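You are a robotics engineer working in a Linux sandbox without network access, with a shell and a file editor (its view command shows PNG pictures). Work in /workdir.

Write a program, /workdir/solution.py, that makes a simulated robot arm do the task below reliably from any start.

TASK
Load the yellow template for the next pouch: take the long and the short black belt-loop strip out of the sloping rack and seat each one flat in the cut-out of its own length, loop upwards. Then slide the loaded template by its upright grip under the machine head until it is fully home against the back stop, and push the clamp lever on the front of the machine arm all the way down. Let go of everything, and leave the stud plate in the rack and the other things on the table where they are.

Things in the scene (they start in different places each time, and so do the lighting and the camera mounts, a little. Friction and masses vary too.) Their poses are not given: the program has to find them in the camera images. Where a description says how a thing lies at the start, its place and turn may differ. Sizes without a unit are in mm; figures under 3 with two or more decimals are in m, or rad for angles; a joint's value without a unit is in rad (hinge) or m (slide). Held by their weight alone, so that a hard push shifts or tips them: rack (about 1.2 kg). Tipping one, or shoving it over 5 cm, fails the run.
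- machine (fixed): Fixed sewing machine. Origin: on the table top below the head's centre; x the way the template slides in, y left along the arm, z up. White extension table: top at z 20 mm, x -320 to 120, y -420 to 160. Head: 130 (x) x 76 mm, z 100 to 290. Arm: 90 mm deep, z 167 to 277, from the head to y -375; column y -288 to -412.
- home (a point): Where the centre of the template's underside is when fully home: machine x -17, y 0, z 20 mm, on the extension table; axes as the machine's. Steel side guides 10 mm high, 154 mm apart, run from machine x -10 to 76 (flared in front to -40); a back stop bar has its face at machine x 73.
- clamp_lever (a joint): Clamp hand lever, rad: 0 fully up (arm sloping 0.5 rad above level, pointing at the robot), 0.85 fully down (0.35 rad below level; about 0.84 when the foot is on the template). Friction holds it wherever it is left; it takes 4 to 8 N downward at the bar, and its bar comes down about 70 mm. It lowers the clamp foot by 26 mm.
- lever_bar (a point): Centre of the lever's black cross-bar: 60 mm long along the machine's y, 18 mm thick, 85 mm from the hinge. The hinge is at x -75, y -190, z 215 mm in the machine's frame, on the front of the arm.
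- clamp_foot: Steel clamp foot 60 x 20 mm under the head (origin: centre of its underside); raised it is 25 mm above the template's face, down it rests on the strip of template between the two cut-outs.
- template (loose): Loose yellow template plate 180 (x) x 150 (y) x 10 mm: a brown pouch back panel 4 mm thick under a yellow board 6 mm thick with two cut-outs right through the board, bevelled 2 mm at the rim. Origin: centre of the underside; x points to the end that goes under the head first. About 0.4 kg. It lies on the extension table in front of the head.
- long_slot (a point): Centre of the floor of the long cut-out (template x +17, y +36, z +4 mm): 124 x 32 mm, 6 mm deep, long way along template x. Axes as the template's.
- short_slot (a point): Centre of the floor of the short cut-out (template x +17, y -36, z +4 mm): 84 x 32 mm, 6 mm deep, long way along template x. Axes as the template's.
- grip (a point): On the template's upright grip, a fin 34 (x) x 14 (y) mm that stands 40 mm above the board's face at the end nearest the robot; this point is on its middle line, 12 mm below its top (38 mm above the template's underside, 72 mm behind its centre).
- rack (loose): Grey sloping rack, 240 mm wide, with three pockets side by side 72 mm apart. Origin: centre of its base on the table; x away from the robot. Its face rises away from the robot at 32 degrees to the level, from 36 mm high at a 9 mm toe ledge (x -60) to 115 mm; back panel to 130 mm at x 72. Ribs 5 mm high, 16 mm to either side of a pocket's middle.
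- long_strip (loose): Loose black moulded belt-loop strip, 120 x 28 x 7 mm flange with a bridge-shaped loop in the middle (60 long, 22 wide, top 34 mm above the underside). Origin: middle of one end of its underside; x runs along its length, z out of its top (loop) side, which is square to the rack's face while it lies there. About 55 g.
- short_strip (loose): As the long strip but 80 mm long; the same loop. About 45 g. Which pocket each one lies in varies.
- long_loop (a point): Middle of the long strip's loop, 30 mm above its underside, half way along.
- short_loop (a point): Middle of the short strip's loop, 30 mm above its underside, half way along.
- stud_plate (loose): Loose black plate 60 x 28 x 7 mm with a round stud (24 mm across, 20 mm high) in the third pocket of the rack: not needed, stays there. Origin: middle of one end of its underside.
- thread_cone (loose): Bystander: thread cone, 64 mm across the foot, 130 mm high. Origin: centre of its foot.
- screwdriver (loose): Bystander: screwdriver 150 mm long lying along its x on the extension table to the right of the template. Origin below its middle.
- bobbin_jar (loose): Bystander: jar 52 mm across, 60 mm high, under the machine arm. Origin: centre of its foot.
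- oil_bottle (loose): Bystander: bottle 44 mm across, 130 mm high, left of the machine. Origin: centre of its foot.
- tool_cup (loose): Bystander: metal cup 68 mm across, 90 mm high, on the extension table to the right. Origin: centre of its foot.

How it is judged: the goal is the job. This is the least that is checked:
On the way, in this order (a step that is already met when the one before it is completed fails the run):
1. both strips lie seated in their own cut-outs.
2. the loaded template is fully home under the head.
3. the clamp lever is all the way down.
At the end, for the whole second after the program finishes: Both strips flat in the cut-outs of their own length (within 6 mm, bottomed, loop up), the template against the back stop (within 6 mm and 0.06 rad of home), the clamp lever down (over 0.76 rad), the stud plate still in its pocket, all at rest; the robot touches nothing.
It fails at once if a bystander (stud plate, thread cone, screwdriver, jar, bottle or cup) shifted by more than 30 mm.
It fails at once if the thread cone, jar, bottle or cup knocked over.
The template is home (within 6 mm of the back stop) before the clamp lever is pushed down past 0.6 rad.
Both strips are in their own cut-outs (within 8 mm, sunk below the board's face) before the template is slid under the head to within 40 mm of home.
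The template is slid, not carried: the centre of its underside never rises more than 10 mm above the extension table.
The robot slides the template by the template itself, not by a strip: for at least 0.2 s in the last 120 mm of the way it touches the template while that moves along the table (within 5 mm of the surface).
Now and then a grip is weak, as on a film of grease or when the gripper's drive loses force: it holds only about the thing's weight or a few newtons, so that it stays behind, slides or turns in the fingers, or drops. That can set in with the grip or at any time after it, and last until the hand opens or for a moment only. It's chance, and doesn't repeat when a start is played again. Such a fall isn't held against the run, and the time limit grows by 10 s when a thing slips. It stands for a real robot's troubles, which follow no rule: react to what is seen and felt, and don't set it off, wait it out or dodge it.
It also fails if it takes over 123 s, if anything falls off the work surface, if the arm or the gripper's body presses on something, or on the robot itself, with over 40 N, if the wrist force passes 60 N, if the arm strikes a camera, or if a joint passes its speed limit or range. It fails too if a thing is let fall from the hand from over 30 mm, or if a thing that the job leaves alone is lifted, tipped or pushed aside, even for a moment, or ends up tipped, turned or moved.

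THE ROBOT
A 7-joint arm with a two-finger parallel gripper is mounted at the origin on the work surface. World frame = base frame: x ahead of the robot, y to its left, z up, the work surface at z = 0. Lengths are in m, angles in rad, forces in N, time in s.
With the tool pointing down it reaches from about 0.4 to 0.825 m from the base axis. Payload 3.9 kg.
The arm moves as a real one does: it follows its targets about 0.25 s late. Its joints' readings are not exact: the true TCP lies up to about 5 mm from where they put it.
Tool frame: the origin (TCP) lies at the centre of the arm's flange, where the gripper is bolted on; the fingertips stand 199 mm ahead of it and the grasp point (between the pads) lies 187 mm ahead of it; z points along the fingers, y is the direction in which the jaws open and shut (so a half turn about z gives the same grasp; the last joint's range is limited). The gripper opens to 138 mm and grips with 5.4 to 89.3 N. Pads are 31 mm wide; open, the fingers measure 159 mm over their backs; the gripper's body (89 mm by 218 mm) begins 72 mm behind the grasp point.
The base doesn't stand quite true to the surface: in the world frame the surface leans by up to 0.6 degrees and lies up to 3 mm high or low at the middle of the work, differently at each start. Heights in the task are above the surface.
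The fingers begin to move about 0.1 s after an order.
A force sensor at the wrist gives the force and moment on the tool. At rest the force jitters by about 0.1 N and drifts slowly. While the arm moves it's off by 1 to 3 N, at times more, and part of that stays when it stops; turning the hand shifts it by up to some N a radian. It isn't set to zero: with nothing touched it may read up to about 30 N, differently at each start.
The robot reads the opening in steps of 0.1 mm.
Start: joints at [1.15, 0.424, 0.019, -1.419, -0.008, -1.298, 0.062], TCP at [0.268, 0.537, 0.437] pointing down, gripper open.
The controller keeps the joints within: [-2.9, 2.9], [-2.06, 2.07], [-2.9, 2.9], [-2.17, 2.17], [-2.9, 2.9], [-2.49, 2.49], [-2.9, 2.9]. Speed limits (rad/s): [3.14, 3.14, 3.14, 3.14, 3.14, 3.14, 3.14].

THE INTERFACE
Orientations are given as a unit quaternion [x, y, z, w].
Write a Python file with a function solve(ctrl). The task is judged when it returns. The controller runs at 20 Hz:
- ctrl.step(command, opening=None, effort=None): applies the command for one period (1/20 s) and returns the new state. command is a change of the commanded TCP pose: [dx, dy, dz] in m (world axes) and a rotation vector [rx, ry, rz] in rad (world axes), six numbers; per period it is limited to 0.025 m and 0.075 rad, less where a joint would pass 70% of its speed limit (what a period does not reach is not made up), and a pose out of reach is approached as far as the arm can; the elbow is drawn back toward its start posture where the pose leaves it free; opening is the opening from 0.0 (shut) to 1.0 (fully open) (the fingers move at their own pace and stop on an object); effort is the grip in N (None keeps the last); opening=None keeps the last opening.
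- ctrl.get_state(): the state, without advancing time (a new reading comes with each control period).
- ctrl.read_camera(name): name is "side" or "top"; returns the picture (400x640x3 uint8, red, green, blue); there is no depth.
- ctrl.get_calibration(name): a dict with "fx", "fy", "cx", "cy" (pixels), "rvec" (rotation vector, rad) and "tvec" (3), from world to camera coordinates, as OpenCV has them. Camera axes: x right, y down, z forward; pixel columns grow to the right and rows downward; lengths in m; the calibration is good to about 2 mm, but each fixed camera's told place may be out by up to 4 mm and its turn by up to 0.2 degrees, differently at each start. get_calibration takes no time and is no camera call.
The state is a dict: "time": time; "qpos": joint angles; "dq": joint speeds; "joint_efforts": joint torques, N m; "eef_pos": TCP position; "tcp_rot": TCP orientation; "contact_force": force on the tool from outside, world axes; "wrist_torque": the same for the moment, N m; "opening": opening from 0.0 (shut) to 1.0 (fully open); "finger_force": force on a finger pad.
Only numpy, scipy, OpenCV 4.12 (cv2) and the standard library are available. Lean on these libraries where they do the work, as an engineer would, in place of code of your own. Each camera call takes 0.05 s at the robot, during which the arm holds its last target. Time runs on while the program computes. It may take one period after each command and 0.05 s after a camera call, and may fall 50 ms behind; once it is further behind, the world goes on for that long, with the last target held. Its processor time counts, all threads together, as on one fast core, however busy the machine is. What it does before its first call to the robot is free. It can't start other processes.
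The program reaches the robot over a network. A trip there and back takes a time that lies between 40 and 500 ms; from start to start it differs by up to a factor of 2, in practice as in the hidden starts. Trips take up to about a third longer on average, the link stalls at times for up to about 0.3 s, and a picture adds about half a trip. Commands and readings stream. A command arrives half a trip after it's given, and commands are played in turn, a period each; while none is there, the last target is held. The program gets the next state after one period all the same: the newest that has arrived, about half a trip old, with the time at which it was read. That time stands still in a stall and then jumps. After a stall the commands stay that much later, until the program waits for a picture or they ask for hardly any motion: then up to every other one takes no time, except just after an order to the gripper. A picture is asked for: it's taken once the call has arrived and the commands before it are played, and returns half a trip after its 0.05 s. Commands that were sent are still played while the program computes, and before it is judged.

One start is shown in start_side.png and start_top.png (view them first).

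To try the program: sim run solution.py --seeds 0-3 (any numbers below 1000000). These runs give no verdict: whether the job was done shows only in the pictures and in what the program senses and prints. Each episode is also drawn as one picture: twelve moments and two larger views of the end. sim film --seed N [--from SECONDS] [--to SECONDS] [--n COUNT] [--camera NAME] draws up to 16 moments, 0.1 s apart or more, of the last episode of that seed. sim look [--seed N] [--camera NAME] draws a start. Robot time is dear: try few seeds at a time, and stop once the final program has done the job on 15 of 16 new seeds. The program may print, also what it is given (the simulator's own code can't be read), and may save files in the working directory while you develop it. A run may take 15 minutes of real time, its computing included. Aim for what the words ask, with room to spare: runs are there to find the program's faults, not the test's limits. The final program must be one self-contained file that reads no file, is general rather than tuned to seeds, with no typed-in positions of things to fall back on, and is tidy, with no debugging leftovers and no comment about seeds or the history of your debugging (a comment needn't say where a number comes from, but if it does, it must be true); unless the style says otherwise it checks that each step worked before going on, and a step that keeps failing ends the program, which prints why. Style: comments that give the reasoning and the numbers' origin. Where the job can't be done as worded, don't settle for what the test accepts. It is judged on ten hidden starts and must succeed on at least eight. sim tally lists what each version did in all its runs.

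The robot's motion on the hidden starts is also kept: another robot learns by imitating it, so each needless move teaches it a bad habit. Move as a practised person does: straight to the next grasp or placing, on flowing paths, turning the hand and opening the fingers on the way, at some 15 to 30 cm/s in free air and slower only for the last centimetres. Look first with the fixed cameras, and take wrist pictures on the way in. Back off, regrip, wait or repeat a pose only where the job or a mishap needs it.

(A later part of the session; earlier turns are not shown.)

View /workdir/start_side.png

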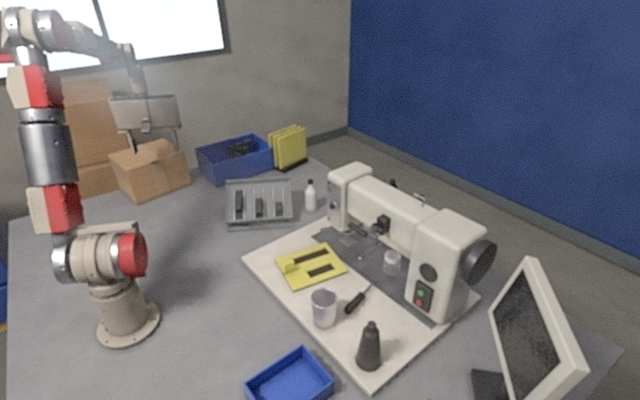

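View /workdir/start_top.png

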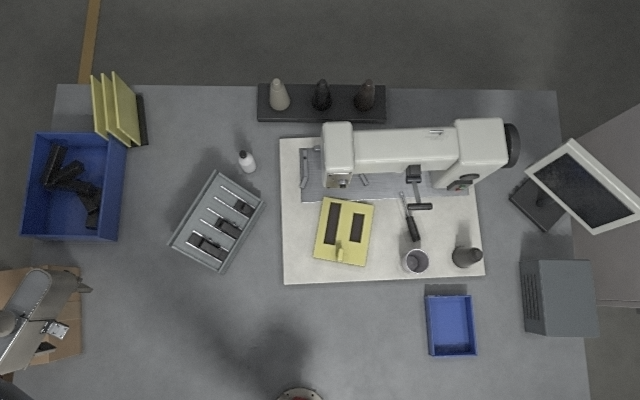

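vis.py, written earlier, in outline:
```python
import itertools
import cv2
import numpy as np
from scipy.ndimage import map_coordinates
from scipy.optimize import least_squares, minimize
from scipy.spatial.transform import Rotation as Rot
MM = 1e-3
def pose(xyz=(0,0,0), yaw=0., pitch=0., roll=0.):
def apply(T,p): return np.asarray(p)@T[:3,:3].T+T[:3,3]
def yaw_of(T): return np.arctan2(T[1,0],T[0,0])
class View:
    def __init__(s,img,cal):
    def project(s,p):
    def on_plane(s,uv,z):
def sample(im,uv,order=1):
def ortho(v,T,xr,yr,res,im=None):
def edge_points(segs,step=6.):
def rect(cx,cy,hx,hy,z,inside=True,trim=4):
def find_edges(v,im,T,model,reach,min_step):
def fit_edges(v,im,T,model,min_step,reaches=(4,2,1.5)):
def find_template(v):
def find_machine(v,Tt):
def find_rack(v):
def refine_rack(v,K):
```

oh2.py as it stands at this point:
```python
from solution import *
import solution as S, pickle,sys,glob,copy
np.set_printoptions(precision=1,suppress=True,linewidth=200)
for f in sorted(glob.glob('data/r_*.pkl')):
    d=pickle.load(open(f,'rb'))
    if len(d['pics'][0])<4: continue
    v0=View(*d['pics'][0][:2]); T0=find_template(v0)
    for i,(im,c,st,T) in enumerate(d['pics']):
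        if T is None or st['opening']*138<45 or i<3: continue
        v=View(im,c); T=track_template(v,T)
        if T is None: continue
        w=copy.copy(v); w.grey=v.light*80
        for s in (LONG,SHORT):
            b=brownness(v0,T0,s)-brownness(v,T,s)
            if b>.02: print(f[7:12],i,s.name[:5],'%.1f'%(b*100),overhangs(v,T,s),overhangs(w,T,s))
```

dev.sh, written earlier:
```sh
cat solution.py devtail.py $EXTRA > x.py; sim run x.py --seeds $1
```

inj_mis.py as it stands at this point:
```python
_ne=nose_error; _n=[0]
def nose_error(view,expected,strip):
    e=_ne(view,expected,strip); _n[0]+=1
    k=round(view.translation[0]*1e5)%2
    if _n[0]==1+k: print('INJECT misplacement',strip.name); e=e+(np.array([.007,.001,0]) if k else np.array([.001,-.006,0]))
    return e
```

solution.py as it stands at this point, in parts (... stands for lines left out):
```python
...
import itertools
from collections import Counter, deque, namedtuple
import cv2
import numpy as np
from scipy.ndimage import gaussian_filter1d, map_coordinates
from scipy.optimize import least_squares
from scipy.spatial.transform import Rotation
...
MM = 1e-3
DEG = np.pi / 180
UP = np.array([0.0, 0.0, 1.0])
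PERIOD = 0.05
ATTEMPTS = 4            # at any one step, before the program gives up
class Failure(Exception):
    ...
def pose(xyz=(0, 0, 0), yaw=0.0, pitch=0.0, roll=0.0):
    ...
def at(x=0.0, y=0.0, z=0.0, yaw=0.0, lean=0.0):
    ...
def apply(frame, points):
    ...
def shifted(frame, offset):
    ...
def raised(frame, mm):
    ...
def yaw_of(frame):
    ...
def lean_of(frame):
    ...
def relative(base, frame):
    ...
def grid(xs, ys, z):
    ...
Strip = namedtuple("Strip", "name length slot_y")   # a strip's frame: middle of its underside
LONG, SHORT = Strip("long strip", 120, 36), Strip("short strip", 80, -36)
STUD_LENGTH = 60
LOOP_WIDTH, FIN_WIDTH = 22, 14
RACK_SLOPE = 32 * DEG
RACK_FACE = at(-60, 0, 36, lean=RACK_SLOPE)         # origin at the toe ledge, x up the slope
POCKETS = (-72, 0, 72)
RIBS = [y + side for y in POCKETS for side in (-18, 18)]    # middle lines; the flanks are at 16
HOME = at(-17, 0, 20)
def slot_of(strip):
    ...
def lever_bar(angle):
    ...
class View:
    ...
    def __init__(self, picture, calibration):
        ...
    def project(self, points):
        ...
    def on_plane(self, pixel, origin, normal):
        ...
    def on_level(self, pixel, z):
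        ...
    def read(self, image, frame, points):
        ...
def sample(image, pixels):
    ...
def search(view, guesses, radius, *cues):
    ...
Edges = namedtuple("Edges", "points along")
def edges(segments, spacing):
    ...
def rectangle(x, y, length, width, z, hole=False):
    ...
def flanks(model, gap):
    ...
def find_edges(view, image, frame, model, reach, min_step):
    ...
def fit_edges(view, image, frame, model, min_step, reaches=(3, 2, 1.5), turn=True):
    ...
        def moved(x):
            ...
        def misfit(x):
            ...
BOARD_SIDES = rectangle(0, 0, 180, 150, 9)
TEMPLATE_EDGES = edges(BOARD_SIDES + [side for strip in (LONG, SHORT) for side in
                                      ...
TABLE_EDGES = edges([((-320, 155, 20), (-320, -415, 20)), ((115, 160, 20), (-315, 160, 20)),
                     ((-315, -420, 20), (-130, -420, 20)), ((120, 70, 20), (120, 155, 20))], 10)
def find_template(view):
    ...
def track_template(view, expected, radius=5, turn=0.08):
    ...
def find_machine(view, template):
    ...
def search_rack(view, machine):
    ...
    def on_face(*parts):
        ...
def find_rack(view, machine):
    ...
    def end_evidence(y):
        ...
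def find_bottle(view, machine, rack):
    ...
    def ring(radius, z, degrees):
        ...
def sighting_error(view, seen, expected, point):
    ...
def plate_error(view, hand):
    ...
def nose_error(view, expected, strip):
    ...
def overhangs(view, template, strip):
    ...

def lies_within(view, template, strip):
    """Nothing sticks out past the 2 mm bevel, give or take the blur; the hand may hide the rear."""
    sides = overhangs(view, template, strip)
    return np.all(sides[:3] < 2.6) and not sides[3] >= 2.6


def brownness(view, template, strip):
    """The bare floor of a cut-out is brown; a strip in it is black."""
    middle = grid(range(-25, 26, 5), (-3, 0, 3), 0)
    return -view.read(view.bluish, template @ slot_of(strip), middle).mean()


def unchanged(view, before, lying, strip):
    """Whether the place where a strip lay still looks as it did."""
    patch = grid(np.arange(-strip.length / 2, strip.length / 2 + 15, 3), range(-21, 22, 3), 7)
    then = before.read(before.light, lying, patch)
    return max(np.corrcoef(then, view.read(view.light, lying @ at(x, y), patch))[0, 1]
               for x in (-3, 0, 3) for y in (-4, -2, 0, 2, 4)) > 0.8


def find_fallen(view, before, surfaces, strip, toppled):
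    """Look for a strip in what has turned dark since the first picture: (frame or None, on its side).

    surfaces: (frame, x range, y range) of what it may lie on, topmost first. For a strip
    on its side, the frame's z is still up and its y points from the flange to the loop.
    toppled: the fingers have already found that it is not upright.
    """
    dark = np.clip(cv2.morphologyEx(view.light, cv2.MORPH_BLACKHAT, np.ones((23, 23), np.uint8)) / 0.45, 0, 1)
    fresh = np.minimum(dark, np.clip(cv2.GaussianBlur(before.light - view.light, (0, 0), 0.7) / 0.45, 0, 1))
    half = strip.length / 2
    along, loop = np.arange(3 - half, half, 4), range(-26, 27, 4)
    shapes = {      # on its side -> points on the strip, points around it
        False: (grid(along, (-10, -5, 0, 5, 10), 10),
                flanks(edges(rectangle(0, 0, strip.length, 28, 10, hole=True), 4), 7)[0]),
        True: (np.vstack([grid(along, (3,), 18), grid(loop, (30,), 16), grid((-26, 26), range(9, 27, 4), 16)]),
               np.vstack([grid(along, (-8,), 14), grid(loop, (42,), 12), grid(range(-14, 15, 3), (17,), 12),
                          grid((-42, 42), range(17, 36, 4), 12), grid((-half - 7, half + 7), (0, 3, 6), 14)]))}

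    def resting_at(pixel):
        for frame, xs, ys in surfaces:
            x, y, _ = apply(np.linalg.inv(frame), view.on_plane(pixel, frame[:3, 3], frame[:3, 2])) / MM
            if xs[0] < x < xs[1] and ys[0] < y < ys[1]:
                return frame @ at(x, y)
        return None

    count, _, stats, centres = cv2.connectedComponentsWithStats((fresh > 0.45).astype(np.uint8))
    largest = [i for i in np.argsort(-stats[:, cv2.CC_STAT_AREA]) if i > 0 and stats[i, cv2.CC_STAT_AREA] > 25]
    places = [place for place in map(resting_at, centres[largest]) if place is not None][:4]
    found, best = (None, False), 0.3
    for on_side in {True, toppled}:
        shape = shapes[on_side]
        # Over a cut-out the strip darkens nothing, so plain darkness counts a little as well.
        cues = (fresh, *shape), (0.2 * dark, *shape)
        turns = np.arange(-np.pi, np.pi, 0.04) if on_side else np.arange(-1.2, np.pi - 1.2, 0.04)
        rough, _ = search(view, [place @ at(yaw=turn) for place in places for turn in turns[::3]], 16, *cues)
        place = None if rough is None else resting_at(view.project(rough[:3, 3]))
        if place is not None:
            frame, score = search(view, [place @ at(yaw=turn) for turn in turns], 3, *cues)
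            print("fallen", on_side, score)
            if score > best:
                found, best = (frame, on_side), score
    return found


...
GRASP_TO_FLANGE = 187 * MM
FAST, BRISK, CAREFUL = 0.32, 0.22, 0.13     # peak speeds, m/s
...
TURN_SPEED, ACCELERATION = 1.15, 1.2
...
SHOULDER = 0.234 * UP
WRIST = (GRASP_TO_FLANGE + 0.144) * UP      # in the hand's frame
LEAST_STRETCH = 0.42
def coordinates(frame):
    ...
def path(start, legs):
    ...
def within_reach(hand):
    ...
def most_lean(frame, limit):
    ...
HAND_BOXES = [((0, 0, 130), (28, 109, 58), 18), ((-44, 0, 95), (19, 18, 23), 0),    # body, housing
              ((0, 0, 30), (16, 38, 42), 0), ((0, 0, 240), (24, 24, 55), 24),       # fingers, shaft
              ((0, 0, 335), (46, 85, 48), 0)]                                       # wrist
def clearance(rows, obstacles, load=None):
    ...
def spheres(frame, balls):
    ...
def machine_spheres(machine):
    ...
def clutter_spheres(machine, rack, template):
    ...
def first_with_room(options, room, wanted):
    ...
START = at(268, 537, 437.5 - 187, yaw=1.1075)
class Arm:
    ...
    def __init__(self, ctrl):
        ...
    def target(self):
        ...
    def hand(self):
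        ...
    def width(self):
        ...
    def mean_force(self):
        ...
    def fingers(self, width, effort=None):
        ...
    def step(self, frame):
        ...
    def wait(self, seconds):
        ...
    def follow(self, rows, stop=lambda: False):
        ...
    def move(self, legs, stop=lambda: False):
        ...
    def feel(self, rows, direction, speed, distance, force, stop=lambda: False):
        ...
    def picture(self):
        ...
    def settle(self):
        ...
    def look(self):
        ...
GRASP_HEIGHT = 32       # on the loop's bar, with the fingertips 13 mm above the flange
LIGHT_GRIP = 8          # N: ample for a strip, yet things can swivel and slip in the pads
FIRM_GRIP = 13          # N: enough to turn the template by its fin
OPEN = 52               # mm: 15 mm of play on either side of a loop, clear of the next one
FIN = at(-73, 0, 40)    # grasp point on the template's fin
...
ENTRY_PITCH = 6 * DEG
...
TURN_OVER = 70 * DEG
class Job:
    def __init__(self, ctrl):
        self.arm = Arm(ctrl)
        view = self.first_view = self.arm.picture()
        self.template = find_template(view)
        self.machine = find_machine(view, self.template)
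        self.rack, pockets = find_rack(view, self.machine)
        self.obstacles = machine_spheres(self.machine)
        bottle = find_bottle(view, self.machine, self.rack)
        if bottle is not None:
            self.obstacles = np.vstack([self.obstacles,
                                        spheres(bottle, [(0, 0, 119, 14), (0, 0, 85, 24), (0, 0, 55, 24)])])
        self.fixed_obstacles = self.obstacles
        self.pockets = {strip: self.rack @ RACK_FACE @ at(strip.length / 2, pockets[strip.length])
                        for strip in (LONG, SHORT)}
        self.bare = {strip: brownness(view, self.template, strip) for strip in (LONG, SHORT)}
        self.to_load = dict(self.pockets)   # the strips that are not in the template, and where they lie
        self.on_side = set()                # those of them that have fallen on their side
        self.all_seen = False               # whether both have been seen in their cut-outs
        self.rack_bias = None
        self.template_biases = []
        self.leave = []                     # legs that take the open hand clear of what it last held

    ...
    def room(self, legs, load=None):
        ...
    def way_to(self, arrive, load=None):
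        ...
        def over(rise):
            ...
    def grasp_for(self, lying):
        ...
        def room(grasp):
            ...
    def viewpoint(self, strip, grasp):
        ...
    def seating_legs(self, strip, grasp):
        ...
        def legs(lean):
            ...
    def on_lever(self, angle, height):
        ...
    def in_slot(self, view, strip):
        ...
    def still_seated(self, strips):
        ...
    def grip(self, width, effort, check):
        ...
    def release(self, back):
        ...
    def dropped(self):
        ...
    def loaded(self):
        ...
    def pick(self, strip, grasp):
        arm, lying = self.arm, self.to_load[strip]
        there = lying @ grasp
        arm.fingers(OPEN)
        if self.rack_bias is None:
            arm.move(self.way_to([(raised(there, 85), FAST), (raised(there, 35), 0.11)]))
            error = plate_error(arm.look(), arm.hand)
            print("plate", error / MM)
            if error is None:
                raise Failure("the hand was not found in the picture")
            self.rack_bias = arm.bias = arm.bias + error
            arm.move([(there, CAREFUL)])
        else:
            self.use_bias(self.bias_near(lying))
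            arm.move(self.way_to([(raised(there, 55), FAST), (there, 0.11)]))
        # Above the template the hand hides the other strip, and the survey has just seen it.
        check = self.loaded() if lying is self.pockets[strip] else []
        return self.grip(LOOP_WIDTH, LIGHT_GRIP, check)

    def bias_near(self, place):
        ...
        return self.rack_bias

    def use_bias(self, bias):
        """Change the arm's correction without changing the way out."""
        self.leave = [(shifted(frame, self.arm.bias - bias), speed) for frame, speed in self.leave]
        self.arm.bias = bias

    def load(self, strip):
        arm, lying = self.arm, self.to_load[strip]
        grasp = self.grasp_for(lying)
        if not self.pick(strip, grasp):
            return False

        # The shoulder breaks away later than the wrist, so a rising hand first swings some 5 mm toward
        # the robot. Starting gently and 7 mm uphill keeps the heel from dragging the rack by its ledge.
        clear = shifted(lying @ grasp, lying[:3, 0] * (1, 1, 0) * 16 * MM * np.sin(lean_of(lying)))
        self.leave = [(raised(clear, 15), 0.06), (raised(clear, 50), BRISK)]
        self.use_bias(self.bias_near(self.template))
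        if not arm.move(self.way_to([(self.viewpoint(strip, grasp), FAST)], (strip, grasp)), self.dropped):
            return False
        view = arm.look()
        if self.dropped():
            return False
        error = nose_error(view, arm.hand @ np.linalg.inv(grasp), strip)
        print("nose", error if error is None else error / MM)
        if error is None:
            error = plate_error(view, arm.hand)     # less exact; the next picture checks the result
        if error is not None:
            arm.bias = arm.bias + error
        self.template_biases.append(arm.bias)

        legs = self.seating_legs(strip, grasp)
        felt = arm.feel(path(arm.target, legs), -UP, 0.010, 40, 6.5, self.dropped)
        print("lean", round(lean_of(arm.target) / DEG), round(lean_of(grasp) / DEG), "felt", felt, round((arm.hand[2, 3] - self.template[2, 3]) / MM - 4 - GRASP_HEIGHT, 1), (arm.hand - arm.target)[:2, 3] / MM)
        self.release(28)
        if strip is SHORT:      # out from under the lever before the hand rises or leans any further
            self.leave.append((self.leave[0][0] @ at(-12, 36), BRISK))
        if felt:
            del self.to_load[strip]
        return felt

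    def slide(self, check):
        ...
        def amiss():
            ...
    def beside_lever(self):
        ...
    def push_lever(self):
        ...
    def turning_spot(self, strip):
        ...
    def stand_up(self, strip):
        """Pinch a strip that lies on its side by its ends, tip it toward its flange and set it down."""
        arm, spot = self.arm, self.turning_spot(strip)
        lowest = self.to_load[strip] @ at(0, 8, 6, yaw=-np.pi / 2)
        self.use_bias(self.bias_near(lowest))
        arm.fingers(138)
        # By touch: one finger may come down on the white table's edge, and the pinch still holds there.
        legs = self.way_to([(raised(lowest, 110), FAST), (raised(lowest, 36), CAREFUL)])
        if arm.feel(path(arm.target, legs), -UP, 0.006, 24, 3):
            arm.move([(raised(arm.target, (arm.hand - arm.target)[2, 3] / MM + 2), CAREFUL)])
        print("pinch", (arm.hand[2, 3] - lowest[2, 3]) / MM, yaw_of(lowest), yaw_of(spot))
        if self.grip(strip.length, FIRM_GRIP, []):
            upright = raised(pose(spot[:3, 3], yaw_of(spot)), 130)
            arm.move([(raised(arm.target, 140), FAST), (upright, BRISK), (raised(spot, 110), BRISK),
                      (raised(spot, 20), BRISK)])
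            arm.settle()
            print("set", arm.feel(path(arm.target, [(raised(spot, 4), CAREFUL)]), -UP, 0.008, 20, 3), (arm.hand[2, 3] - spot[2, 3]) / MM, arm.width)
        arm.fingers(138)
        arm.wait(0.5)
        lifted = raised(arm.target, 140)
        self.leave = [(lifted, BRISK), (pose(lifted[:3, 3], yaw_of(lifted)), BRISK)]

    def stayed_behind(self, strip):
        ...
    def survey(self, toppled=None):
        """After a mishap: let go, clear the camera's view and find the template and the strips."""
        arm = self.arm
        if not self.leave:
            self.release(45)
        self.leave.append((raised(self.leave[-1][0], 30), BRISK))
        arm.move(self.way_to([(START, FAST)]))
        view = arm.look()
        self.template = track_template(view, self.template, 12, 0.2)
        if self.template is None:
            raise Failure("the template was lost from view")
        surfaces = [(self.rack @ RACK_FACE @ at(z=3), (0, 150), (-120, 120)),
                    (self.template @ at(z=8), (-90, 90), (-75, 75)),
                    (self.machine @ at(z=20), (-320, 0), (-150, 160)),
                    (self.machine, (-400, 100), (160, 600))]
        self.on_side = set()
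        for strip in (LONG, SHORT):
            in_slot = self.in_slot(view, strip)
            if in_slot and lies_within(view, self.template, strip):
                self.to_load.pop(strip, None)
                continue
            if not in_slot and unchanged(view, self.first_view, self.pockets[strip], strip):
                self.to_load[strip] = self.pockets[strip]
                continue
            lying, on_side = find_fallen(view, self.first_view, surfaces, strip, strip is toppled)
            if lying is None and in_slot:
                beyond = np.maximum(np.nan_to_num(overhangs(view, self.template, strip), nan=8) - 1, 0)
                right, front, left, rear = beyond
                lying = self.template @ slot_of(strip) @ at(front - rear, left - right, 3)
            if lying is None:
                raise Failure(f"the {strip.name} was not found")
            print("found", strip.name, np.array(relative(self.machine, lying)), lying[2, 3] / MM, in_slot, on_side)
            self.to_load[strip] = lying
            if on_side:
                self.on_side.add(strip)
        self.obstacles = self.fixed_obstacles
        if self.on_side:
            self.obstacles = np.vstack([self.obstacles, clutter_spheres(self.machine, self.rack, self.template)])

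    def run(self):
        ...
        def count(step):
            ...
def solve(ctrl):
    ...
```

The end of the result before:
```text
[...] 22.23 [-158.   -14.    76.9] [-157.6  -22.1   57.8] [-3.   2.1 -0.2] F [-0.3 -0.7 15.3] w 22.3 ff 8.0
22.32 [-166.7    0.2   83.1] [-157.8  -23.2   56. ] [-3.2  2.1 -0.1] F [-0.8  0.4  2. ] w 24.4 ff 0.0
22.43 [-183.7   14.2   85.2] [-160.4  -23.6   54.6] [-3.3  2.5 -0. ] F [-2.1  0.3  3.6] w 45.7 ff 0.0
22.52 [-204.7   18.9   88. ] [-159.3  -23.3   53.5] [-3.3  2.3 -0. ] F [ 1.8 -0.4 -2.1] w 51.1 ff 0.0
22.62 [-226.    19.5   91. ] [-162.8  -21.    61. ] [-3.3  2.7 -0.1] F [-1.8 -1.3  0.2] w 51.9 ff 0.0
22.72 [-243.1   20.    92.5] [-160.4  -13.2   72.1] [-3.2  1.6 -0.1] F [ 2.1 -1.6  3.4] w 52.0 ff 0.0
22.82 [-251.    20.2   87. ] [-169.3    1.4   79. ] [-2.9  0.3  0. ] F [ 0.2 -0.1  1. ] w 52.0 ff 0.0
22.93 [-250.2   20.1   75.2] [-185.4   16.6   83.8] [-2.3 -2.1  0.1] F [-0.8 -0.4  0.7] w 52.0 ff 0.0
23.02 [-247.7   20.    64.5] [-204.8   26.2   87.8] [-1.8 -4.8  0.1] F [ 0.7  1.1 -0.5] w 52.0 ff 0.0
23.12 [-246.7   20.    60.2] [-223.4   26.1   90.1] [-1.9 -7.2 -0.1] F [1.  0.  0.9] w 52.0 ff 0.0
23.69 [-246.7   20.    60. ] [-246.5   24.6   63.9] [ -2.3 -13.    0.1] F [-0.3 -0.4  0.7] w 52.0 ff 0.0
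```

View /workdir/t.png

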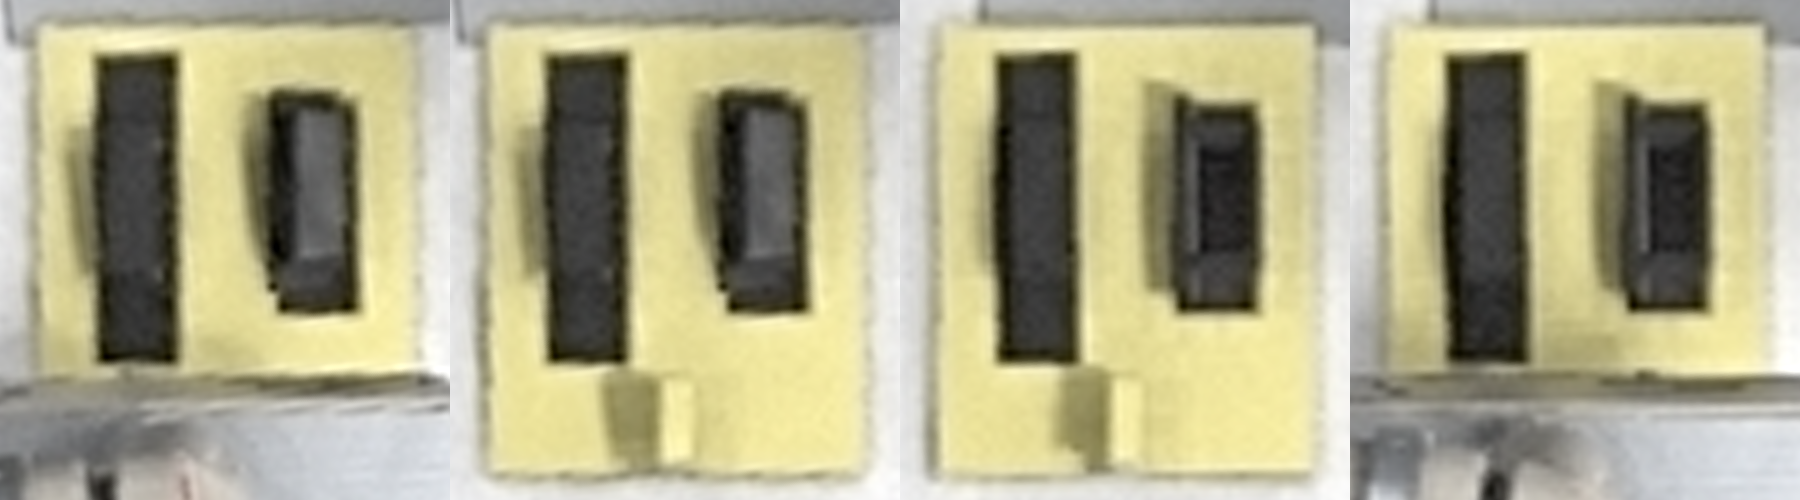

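```bash
cd /workdir && sim film --seed 105 --from 12 --to 43 --n 4 --camera top; sim film --seed 105 --from 42 --to 43 --n 1 --camera side; cat fo.py; ls drops
```

View /workdir/pics/part_0_105.png

```text
picture: /workdir/pics/part_1_105.png
picture: /workdir/pics/part_2_105.png
import solution as S
from solution import *; from vis import ortho
import pickle,glob,time
np.set_printoptions(precision=1, suppress=True, linewidth=200)
r=[]
for f in sorted(glob.glob('drops/r_*')):
    d=pickle.load(open(f,'rb')); b=View(*d['pics'][0][:2]); im,c,st,T=d['pics'][-1]; v=View(im,c); v.rgb=im.astype(np.float32); M,K=d['M'],d['K']
    surfaces = [(K @ RACK_FACE @ at(z=3), (0, 150), (-120, 120)),(T @ at(z=8), (-90, 90), (-75, 75)),(M @ at(z=20), (-320, 0), (-150, 160)),(M, (-400, 100), (160, 600))]
    t=time.time(); F,side=find_fallen(v,b,surfaces,LONG); print(f,side,np.array(relative(M,F)),time.time()-t)
    o=ortho(v,F@at(z=16),(-.08,.08),(-.06,.06),.0004)[:400,:300].copy()*1.3
    for x in(-60,-30,30,60):
        for y in ((0,7,34) if side else (-14,14)): cv2.circle(o,(int((60-y)*2.5),int((80-x)*2.5)),2,(255,0,0),-1)
    r.append(o)
cv2.imwrite('t.png',np.hstack(r)[...,::-1])
for n,(im,c,T,M,K,p) in enumerate(pickle.load(open('data/scenes.pkl','rb'))[::2]):
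    j=Job.__new__(Job); j.machine,j.template=M,T; j.obstacles=np.vstack([machine_spheres(M),clutter_spheres(M,K,T)])
    try: j.turning_spot(LONG)
    except Failure as e: print(e)
r_95211.pkl
r_96059.pkl
r_96474.pkl
r_97326.pkl
```

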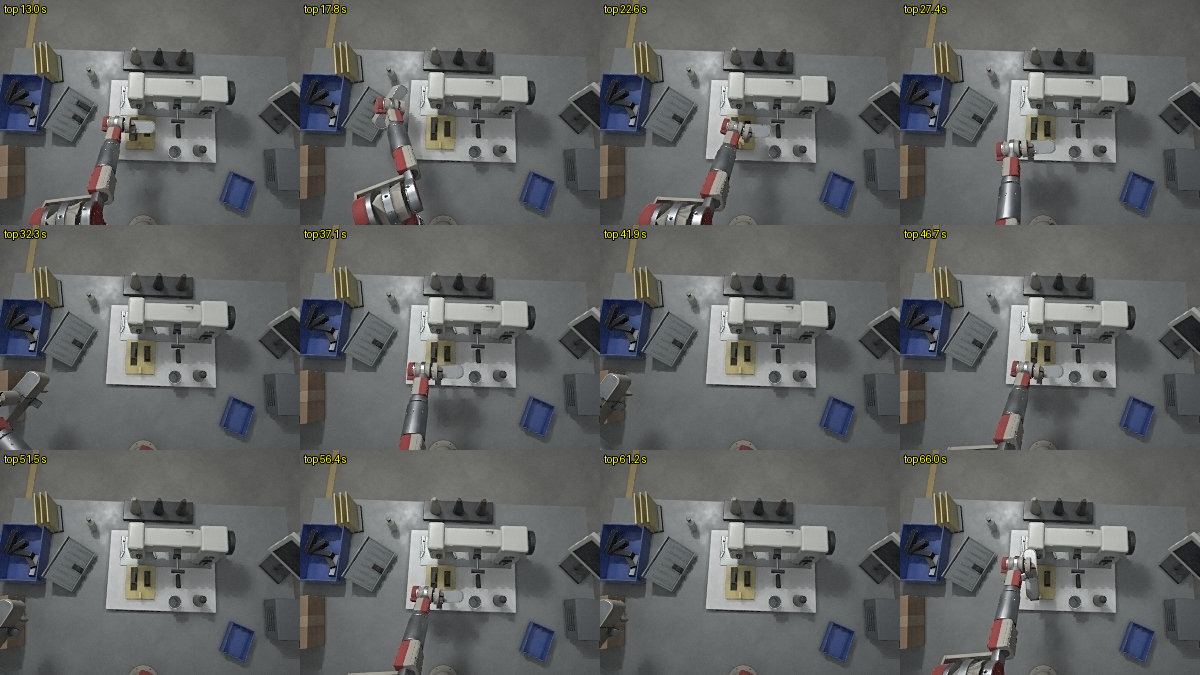

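```bash
cd /workdir && python3 -c "
import cv2,numpy as np
a=cv2.imread('pics/part_1_105.png'); b=cv2.imread('pics/part_2_105.png'); c=cv2.imread('pics/film_33_105.png'); print(a.shape,b.shape)
h,w=b.shape[:2]; 
cv2.imwrite('t.png',np.hstack([cv2.resize(c[890:980,810:930],None,fx=7,fy=7,interpolation=cv2.INTER_CUBIC),cv2.resize(b[int(h*.48):int(h*.68),int(w*.35):int(w*.55)],(840,630),interpolation=cv2.INTER_CUBIC)]))"
```

View /workdir/t.png

```text
(900, 1200, 3) (450, 1200, 3)
```

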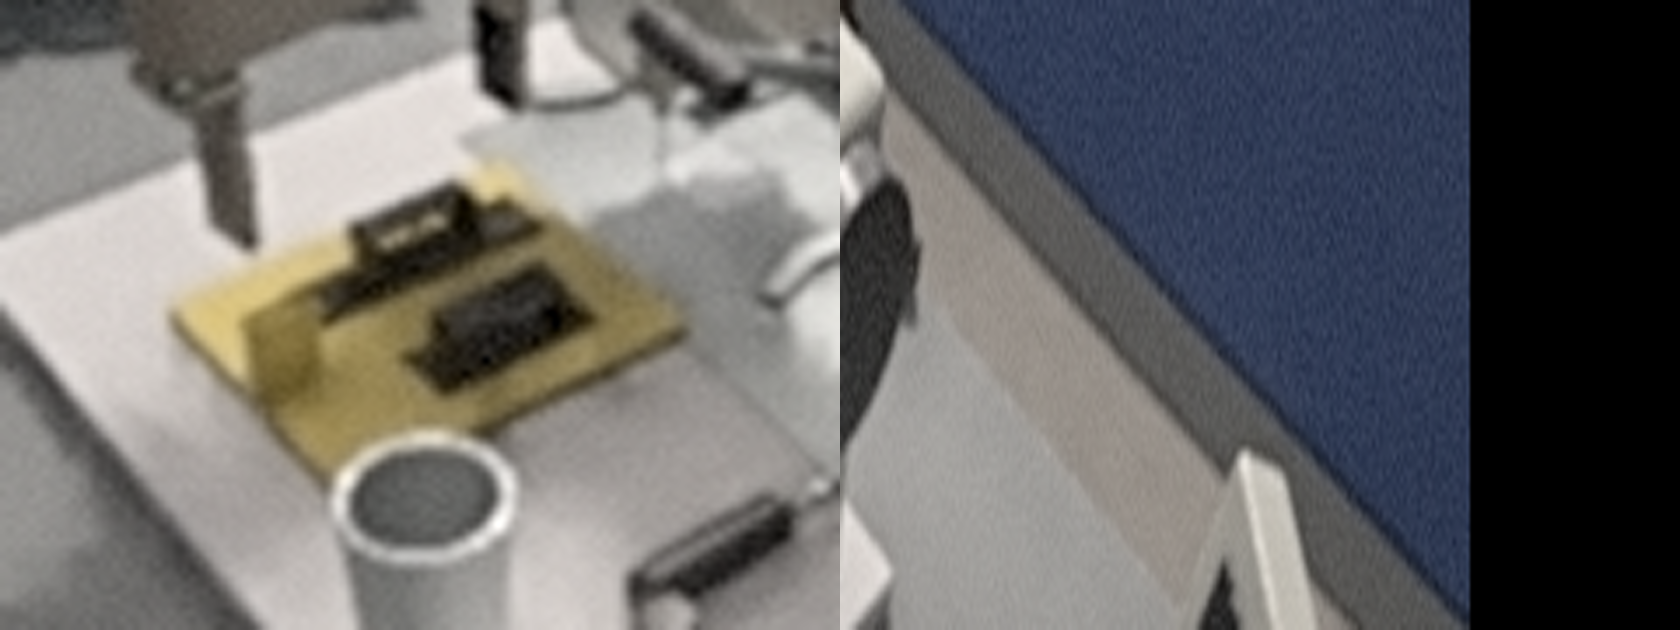

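```bash
cd /workdir && cp data/r_96059.pkl drops/m_96059.pkl && cp data/r_97326.pkl drops/m_97326.pkl && python3 - <<'E'
s=open('solution.py').read()
def rep(a,b):
    global s
    assert s.count(a)==1,(s.count(a),a); s=s.replace(a,b)
a=s.index('    """Nothing sticks out past'); b=s.index("def brownness")
s=s[:a]+'''    """Nothing sticks out of the cut-out; the hand may hide its rear.

    Opposite sides are added, which cancels an error in the template's place. The bevel's
    shade makes that up to 2.6 mm for a seated strip; one on the rim adds 2 mm or more.
    """
    right, front, left, rear = overhangs(view, template, strip)
    return abs(right + left) < 3.3 and abs(front + (1 if np.isnan(rear) else rear)) < 3.5


'''+s[b:]
rep('''    fresh = np.minimum(dark, np.clip(cv2.GaussianBlur(before.light - view.light, (0, 0), 0.7) / 0.45, 0, 1))
''','''    # A share of the whole step down to black, and squared, so that the loop's shadow counts for little.
    to_black = np.maximum(before.light - np.percentile(before.light, 2), 0.5)
    darkened = cv2.GaussianBlur(before.light - view.light, (0, 0), 0.7)
    fresh = np.minimum(dark, np.clip(darkened / (0.8 * to_black), 0, 1) ** 2).astype(np.float32)
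''')
open('solution.py','w').write(s)
E
cat > fo.py <<'E'
import solution as S
from solution import *; from vis import ortho
import pickle,glob,time
np.set_printoptions(precision=1, suppress=True, linewidth=200)
r=[]
for f,i,s in [(f,-1,LONG) for f in sorted(glob.glob('drops/r_*'))]+[('drops/m_96059.pkl',6,SHORT),('drops/m_96059.pkl',7,SHORT)]+[('drops/m_97326.pkl',i,LONG) for i in (4,5,6,7)]:
    d=pickle.load(open(f,'rb')); b=View(*d['pics'][0][:2]); im,c,st,T=d['pics'][i]; v=View(im,c); v.rgb=im.astype(np.float32); M,K=d['M'],d['K']
    surfaces = [(K @ RACK_FACE @ at(z=3), (0, 150), (-120, 120)),(T @ at(z=8), (-90, 90), (-75, 75)),(M @ at(z=20), (-320, 0), (-150, 160)),(M, (-400, 100), (160, 600))]
    t=time.time(); F,side=find_fallen(v,b,surfaces,s,False)
    if F is None: print(f,None); continue
    print(f,side,np.array(relative(M,F)),np.percentile(b.light,2),b.read(b.light,T,grid([17],[36],4)))
    o=ortho(v,F@at(z=16),(-.08,.08),(-.06,.06),.0004)[:400,:300].copy()*1.3
    for x in(-s.length/2,-30,30,s.length/2):
        for y in ((0,7,34) if side else (-14,14)): cv2.circle(o,(int((60-y)*2.5),int((80-x)*2.5)),2,(255,0,0),-1)
    r.append(o)
r+=[r[0]*0]*(-len(r)%5)
cv2.imwrite('t.png',np.vstack([np.hstack(r[i:i+5]) for i in range(0,len(r),5)])[...,::-1])
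E
python3 fo.py 2>&1 | grep -v WARN
```

View /workdir/t.png

```text
fallen False 0.4962332844734192
fallen True 0.33835020661354065
drops/r_95211.pkl False [-202.1  258.3    1.2] 3.8915489 [4.2]
fallen False 0.5938478112220764
fallen True 1.09241783618927
drops/r_96059.pkl True [-170.   216.1   -2.1] 3.9083161 [4.3]
fallen False 0.42289796471595764
fallen True 0.7670999765396118
drops/r_96474.pkl True [-235.   255.3    2.9] 3.882161 [4.3]
fallen False 0.41736093163490295
fallen True 0.5542138814926147
drops/r_97326.pkl True [-206.3  204.5   -2.5] 3.7958486 [4.5]
fallen False 0.6306761503219604
fallen True 0.6594884395599365
drops/m_96059.pkl True [-138.8   33.6   -0.1] 3.9083161 [4.3]
fallen False 1.0072553157806396
fallen True 0.744259238243103
drops/m_96059.pkl False [-142.2   76.4    0.1] 3.9083161 [4.3]
fallen False 0.8170528411865234
fallen True 0.6202036738395691
drops/m_97326.pkl False [-189.7  195.2    1.2] 3.7958486 [4.5]
fallen False 0.48778584599494934
fallen True 0.6798684000968933
drops/m_97326.pkl True [-312.8  218.3   -1.5] 3.7958486 [4.5]
fallen False 0.3475051820278168
fallen True 0.2966437339782715
drops/m_97326.pkl False [-317.1  221.3    1.7] 3.7958486 [4.5]
fallen False 0.3378170132637024
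fallen True 0.29018521308898926
drops/m_97326.pkl False [-319.5  213.4    1.7] 3.7958486 [4.5]
```

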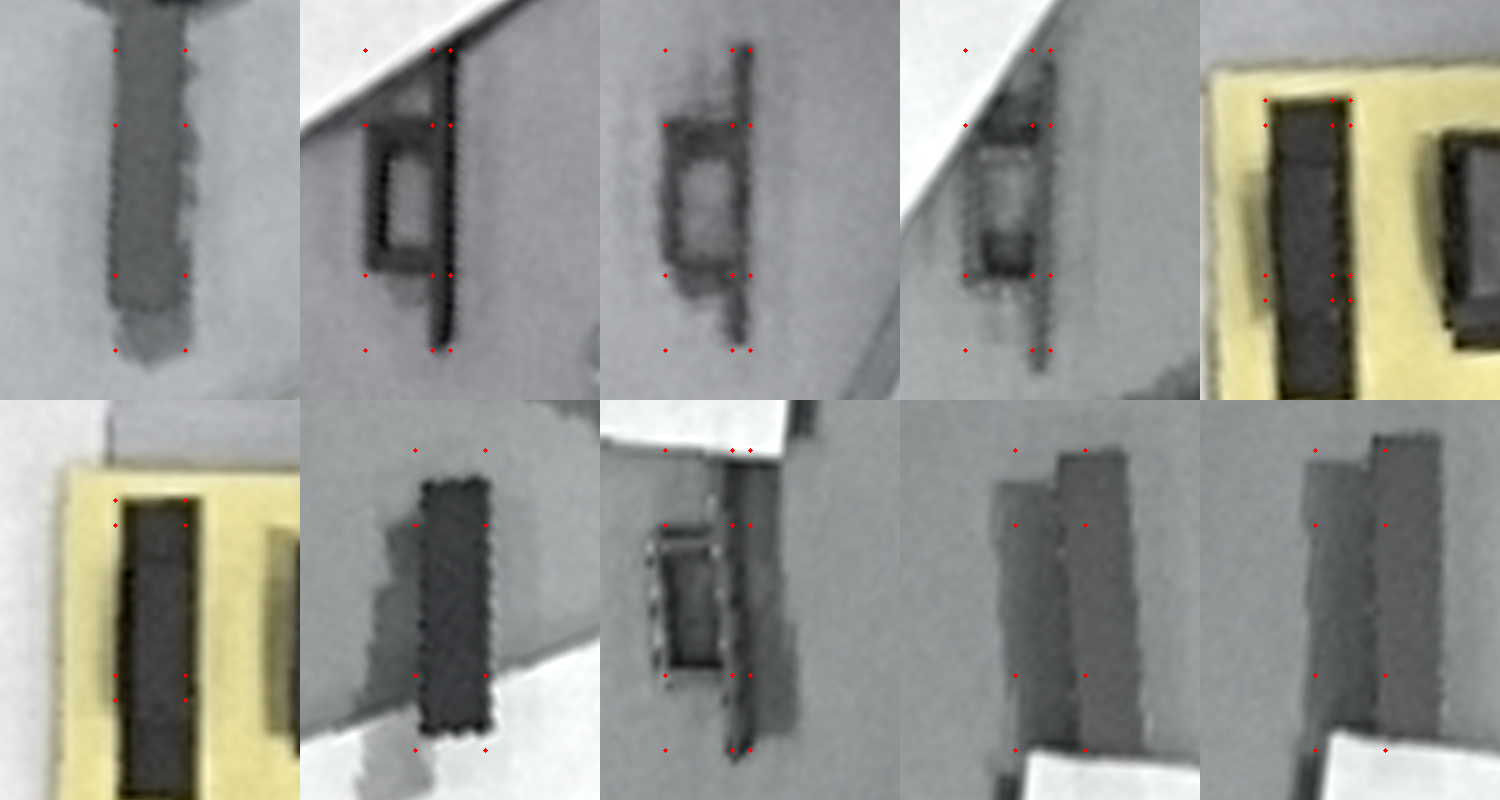

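```bash
cd /workdir && python3 - <<'E'
s=open('solution.py').read()
def rep(a,b):
    global s
    assert s.count(a)==1,(s.count(a),a); s=s.replace(a,b)
rep("def find_fallen(view, before, surfaces, strip, toppled):","def find_fallen(view, before, surfaces, taken, strip, toppled):")
a=s.index("    surfaces: (frame, x range"); b=s.index('    """\n    dark =')
s=s[:a]+'''    surfaces: (frame, x range, y range) of what it may lie on, topmost first.
    taken: frames of cut-outs that hold the other strip. toppled: it is known not to be upright.
    For a strip on its side, the frame's z is still up and its y points from flange to loop.
'''+s[b:]
rep('''    # A share of the whole step''','''    for slot in taken:
        corners = view.project(apply(slot, grid((-66, 66), (-22, 22), 6)[[0, 1, 3, 2]]))
        cv2.fillConvexPoly(dark, np.rint(corners).astype(np.int32), 0)
    # A share of the whole step''')
a=s.index("        self.on_side = set()\n        for strip in (LONG"); b=s.index("        self.obstacles = self.fixed_obstacles")
s=s[:a]+'''        seated = [strip for strip in (LONG, SHORT)
                  if self.in_slot(view, strip) and lies_within(view, self.template, strip)]
        taken = [self.template @ slot_of(strip) for strip in seated]
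        self.to_load, self.on_side = {}, set()
        for strip in {LONG, SHORT}.difference(seated):
            if self.in_slot(view, strip) and strip is not toppled:
                # On the rim. A side that is out of the measurement's range counts as 8 mm.
                sides = np.nan_to_num(overhangs(view, self.template, strip), nan=8)
                right, front, left, rear = np.maximum(sides, 0)
                lying = self.template @ slot_of(strip) @ at(front - rear, left - right, 3)
            elif unchanged(view, self.first_view, self.pockets[strip], strip):
                lying = self.pockets[strip]
            else:
                lying, on_side = find_fallen(view, self.first_view, surfaces, taken, strip, strip is toppled)
                if lying is None:
                    raise Failure(f"the {strip.name} was not found")
                if on_side:
                    self.on_side.add(strip)
            print("found", strip.name, np.array(relative(self.machine, lying)), lying[2, 3] / MM, self.on_side)
            self.to_load[strip] = lying
'''+s[b:]
rep('''        arm.fingers(138)
        # By touch''','''        above = [raised(lowest, height) for height in (14, 60, 110)]
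        if not within_reach(above[-1]) or clearance(np.array([coordinates(f) for f in above]), self.fixed_obstacles) < 8:
            raise Failure(f"the {strip.name} lies on its side where the hand cannot turn it")
        arm.fingers(138)
        # By touch''')
rep("[(raised(lowest, 110), FAST), (raised(lowest, 36), CAREFUL)]","[(above[-1], FAST), (raised(lowest, 36), CAREFUL)]")
rep('''        there = lying @ grasp
        arm.fingers(OPEN)
''','''        there, in_rack = lying @ grasp, lying is self.pockets[strip]
        arm.fingers(OPEN if in_rack else OPEN + 18)     # a stray strip is located less exactly
''')
rep("self.loaded() if lying is self.pockets[strip] else []","self.loaded() if in_rack else []")
a=s.index("        if not arm.move(self.way_to([(self.viewpoint"); b=s.index("        self.release(28)")
s=s[:a]+'''        for _ in range(2):      # a second look and try if it seems to have come down on the rim
            if not self.sight(strip, grasp):
                return False
            legs = self.seating_legs(strip, grasp)
            felt = arm.feel(path(arm.target, legs), -UP, 0.010, 40, 6.5, self.dropped)
            height = (arm.hand - self.template @ slot_of(strip))[2, 3] / MM - GRASP_HEIGHT
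            print("lean", round(lean_of(arm.target) / DEG), round(lean_of(grasp) / DEG), "felt", felt, round(height, 1), (arm.hand - arm.target)[:2, 3] / MM)
            if not felt or height < self.highest_floor:
                break
            self.leave = legs[-2::-1]
        self.template_biases.append(arm.bias)
        if felt:
            self.highest_floor = height + 3.5   # both floors feel level within 2.5 mm; the rim is 6 higher
'''+s[b:]
rep('''    def load(self, strip):''','''    def sight(self, strip, grasp):
        """Carry the strip to the viewpoint and correct the arm by where its nose is seen."""
        arm = self.arm
        if not arm.move(self.way_to([(self.viewpoint(strip, grasp), FAST)], (strip, grasp)), self.dropped):
            return False
        view = arm.look()
        if self.dropped():
            return False
        error = nose_error(view, arm.hand @ np.linalg.inv(grasp), strip)
        print("nose", error if error is None else error / MM)
        if error is None:
            error = plate_error(view, arm.hand)     # less exact; touch and the next picture check the result
        if error is not None:
            arm.bias = arm.bias + error
        return True

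    def load(self, strip):''')
rep('''        self.rack_bias = None
''','''        self.highest_floor = 4.8            # mm above its nominal height at which a floor may be felt
        self.rack_bias = None
''')
open('solution.py','w').write(s)
E
sed -i 's/surfaces,s,False)/surfaces,[T@slot_of(LONG)] if s is SHORT else [],s,False)/' fo.py; python3 fo.py 2>&1 | grep m_96; python3 oh2.py 2>&1 | grep -v WARN | cut -c1-20,42- | paste - - 
cat > inj_mis.py <<'E'
_ne=nose_error; _n=[0]
def nose_error(view,expected,strip):
    e=_ne(view,expected,strip); _n[0]+=1
    k=round(view.translation[0]*1e5)%2
    if _n[0]==1+k: print('INJECT misplacement',strip.name); e=e+(np.array([.007,.001,0]) if k else np.array([.001,-.006,0]))
    return e
E
EXTRA=inj_mis.py sh dev.sh 104,105 2>&1 | grep -v -E "WARN|settle"
```

```text
drops/m_96059.pkl False [-151.8   -5.1   -0.3] 3.9083161 [4.3]
drops/m_96059.pkl False [-156.6    5.1    0.1] 3.9083161 [4.3]
2325. 3 long  5.8 [00.1 0.9 1. ]	2325. 5 long  4.8 [  0.4 -0.3  0.7  nan]
2325. 5 short 6.6 [  0.4 -0.1 -0.4  0.8]	94356 3 long  6.5 [00.9 1.1 0.8]
94356 5 long  6.3 [00.8 1.3 nan]	94356 5 short 4.0 [00.1 1.6 1. ]
95211 3 long  6.6 [  0.7 -0.4  0.6  0.7]	95211 5 long  6.7 [  0.4 -0.9  0.7  nan]
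95211 5 short 7.6 [  0.2 -1.4  1.   1.2]	95505 3 long  5.5 [  0.8 -0.3  0.7  0.8]
95505 5 long  6.9 [00.  0.8 nan]	95505 5 short 6.3 [10.4 0.5 1.4]
96059 3 long  5.9 [  0.3 -0.8 -0.5  0. ]	96059 5 long  6.2 [  0.4 -1.  -0.4 -0.2]
96059 5 short 6.2 [04.2 2.5 0.4]	96059 6 long  5.8 [  0.4 -0.9 -0.5  0. ]
96059 6 short 6.2 [04.1 2.5 0.2]	96059 7 long  5.9 [  0.  -0.6 -0.5 -0.4]
96059 7 short 3.7 [  1.1 -1.3 -9.  -0.2]	96059 8 long  6.1 [  0.  -0.7 -0.3 -0.8]
96059 8 short 4.1 [  1.2 -1.  -9.  -0.4]	96668 3 long  4.3 [00.4 0.9 0.7]
96668 5 long  5.4 [  0.8 -0.2  1.1  0.1]	96668 5 short 5.1 [10.1 1.  0.4]
96762 3 long  5.2 [00.7 0.1 0.3]	96762 5 long  4.9 [--0.1  0.3  0.1  nan]
96762 5 short 3.6 [01.1 0.1 nan]	97232 3 long  6.5 [  1.3 -0.4  0.2  1.2]
97232 5 long  6.3 [  1.3 -0.5  0.9  nan]	97232 5 short 6.5 [10.1 0.1 1.1]
98329 3 long  6.1 [00.4 0.4 0.8]	98329 5 long  6.2 [  0.9 -0.3  0.4  nan]
98329 5 short 6.0 [  0.8 -0.   0.5  1.6]	98329 6 long  6.2 [  1.  -0.1  0.2  0.6]
98329 6 short 5.0 [  1.5 -0.2  0.8  0.5]	98329 7 long  6.5 [  1.2 -1.   0.3  nan]
98329 7 short 5.0 [  1.6 -0.8  0.7  1.3]	
seed 104: ran (62.28 s, 0.38 s of it while the program computed)
  peaks (forces smoothed over 0.04 s; joint_speed as a share of its limit): {'wrist_N': 19.31, 'joint_speed': 0.47}
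  printed:
    plate [4.02 0.01 0.  ]
    nose [-2.51  4.94 -0.  ]
    lean 6 0 felt True -0.5 [ 0.39 -0.95]
    moved [0.07 0.42 0.  ] [ 0.48 -0.88 -0.62  0.16] [ 0.47 -0.48 -0.75  0.37] [5.48 0.07]
    found short strip [-359.4   389.93    1.32] 57.196770569328066 set()
    moved [-0.01  0.03  0.  ] [ 0.45 -0.94 -0.67  0.19] [ 0.5  -0.33 -0.76  0.43] [5.91 0.34]
    RESYNC
    INJECT misplacement short strip
    nose [10.9  -2.12  0.  ]
    lean -2 -8 felt True 0.3 [ 0.89 -0.42]
    moved [-0.15 -0.07  0.  ] [ 0.4  -0.76 -0.45 -0.45] [0.33 7.11 0.87 0.41] [5.8  5.89]
    found short strip [-151.71  -20.24   -0.05] 26.99999999999995 set()
    nose [-1.64 -0.8  -0.  ]
    lean 6 0 felt True -3.2 [ 0.8  -0.18]
    moved [-0.15 -0.03 -0.  ] [ 0.39 -0.73 -0.4  -0.41] [ 0.22 -0.27  0.33  0.79] [5.91 5.75]
    slide True [ 1.6  -2.65 -0.  ]
    home [-1.78 -0.66  0.  ]
    lever True -0.6
    id 96059 t 60.5
seed 105: ran (86.77 s, 0.47 s of it while the program computed)
  peaks (forces smoothed over 0.04 s; joint_speed as a share of its limit): {'wrist_N': 34.7, 'joint_speed': 0.52}
  printed:
    plate [-4.64 -2.21  0.  ]
    INJECT misplacement long strip
    nose [ 1.85 -7.54  0.  ]
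    lean 6 0 felt True 4.7 [ 0.11 -0.04]
    moved [-0.02 -1.38  0.  ] [ 4.49  1.18  0.83 -0.05] [ 0.6  -0.04 -0.28  1.66] [3.74 0.37]
    found short strip [-48.35 292.56   1.11] 57.19677056932805 set()
    found long strip [-156.08   13.83    0.02] 26.99999999999996 set()
    nose [ 2.61 11.77  0.  ]
    lean 6 0 felt True -1.3 [ 0.23 -0.43]
    moved [-0.66 -0.47  0.  ] [0.35 1.64 1.38 0.49] [ 0.25 -0.42  0.11  2.  ] [3.76 0.6 ]
    nose [-1.84  0.37  0.  ]
    lean 12 0 felt True 3.7 [ 2.26 -0.11]
    nose [4.55 1.85 0.  ]
    lean 12 0 felt True 2.7 [-0.01 -0.27]
    moved [-10.22   2.15  -0.04] [0.47 0.17 1.21  nan] [1.69 3.58 0.53  nan] [3.29 3.7 ]
    found short strip [-163.11  -54.1    -0.01] 26.99999999999995 set()
    nose [-3.   -2.37 -0.  ]
    lean 14 12 felt True -0.9 [ 0.46 -0.21]
    moved [ 0.84  1.2  -0.02] [ 1.26 -0.17  0.67   nan] [ 2.    0.77 -0.33   nan] [3.57 4.01]
    slide False [-85.97  -0.21  -0.01]
    slide True [ 2.29 -1.77 -0.  ]
    home [0.07 0.76 0.02]
    lever True 4.3
    id 97326 t 84.6
seed 104 drawn, picture: /workdir/pics/film_36_104.png
seed 105 drawn, picture: /workdir/pics/film_36_105.png
2 run
```

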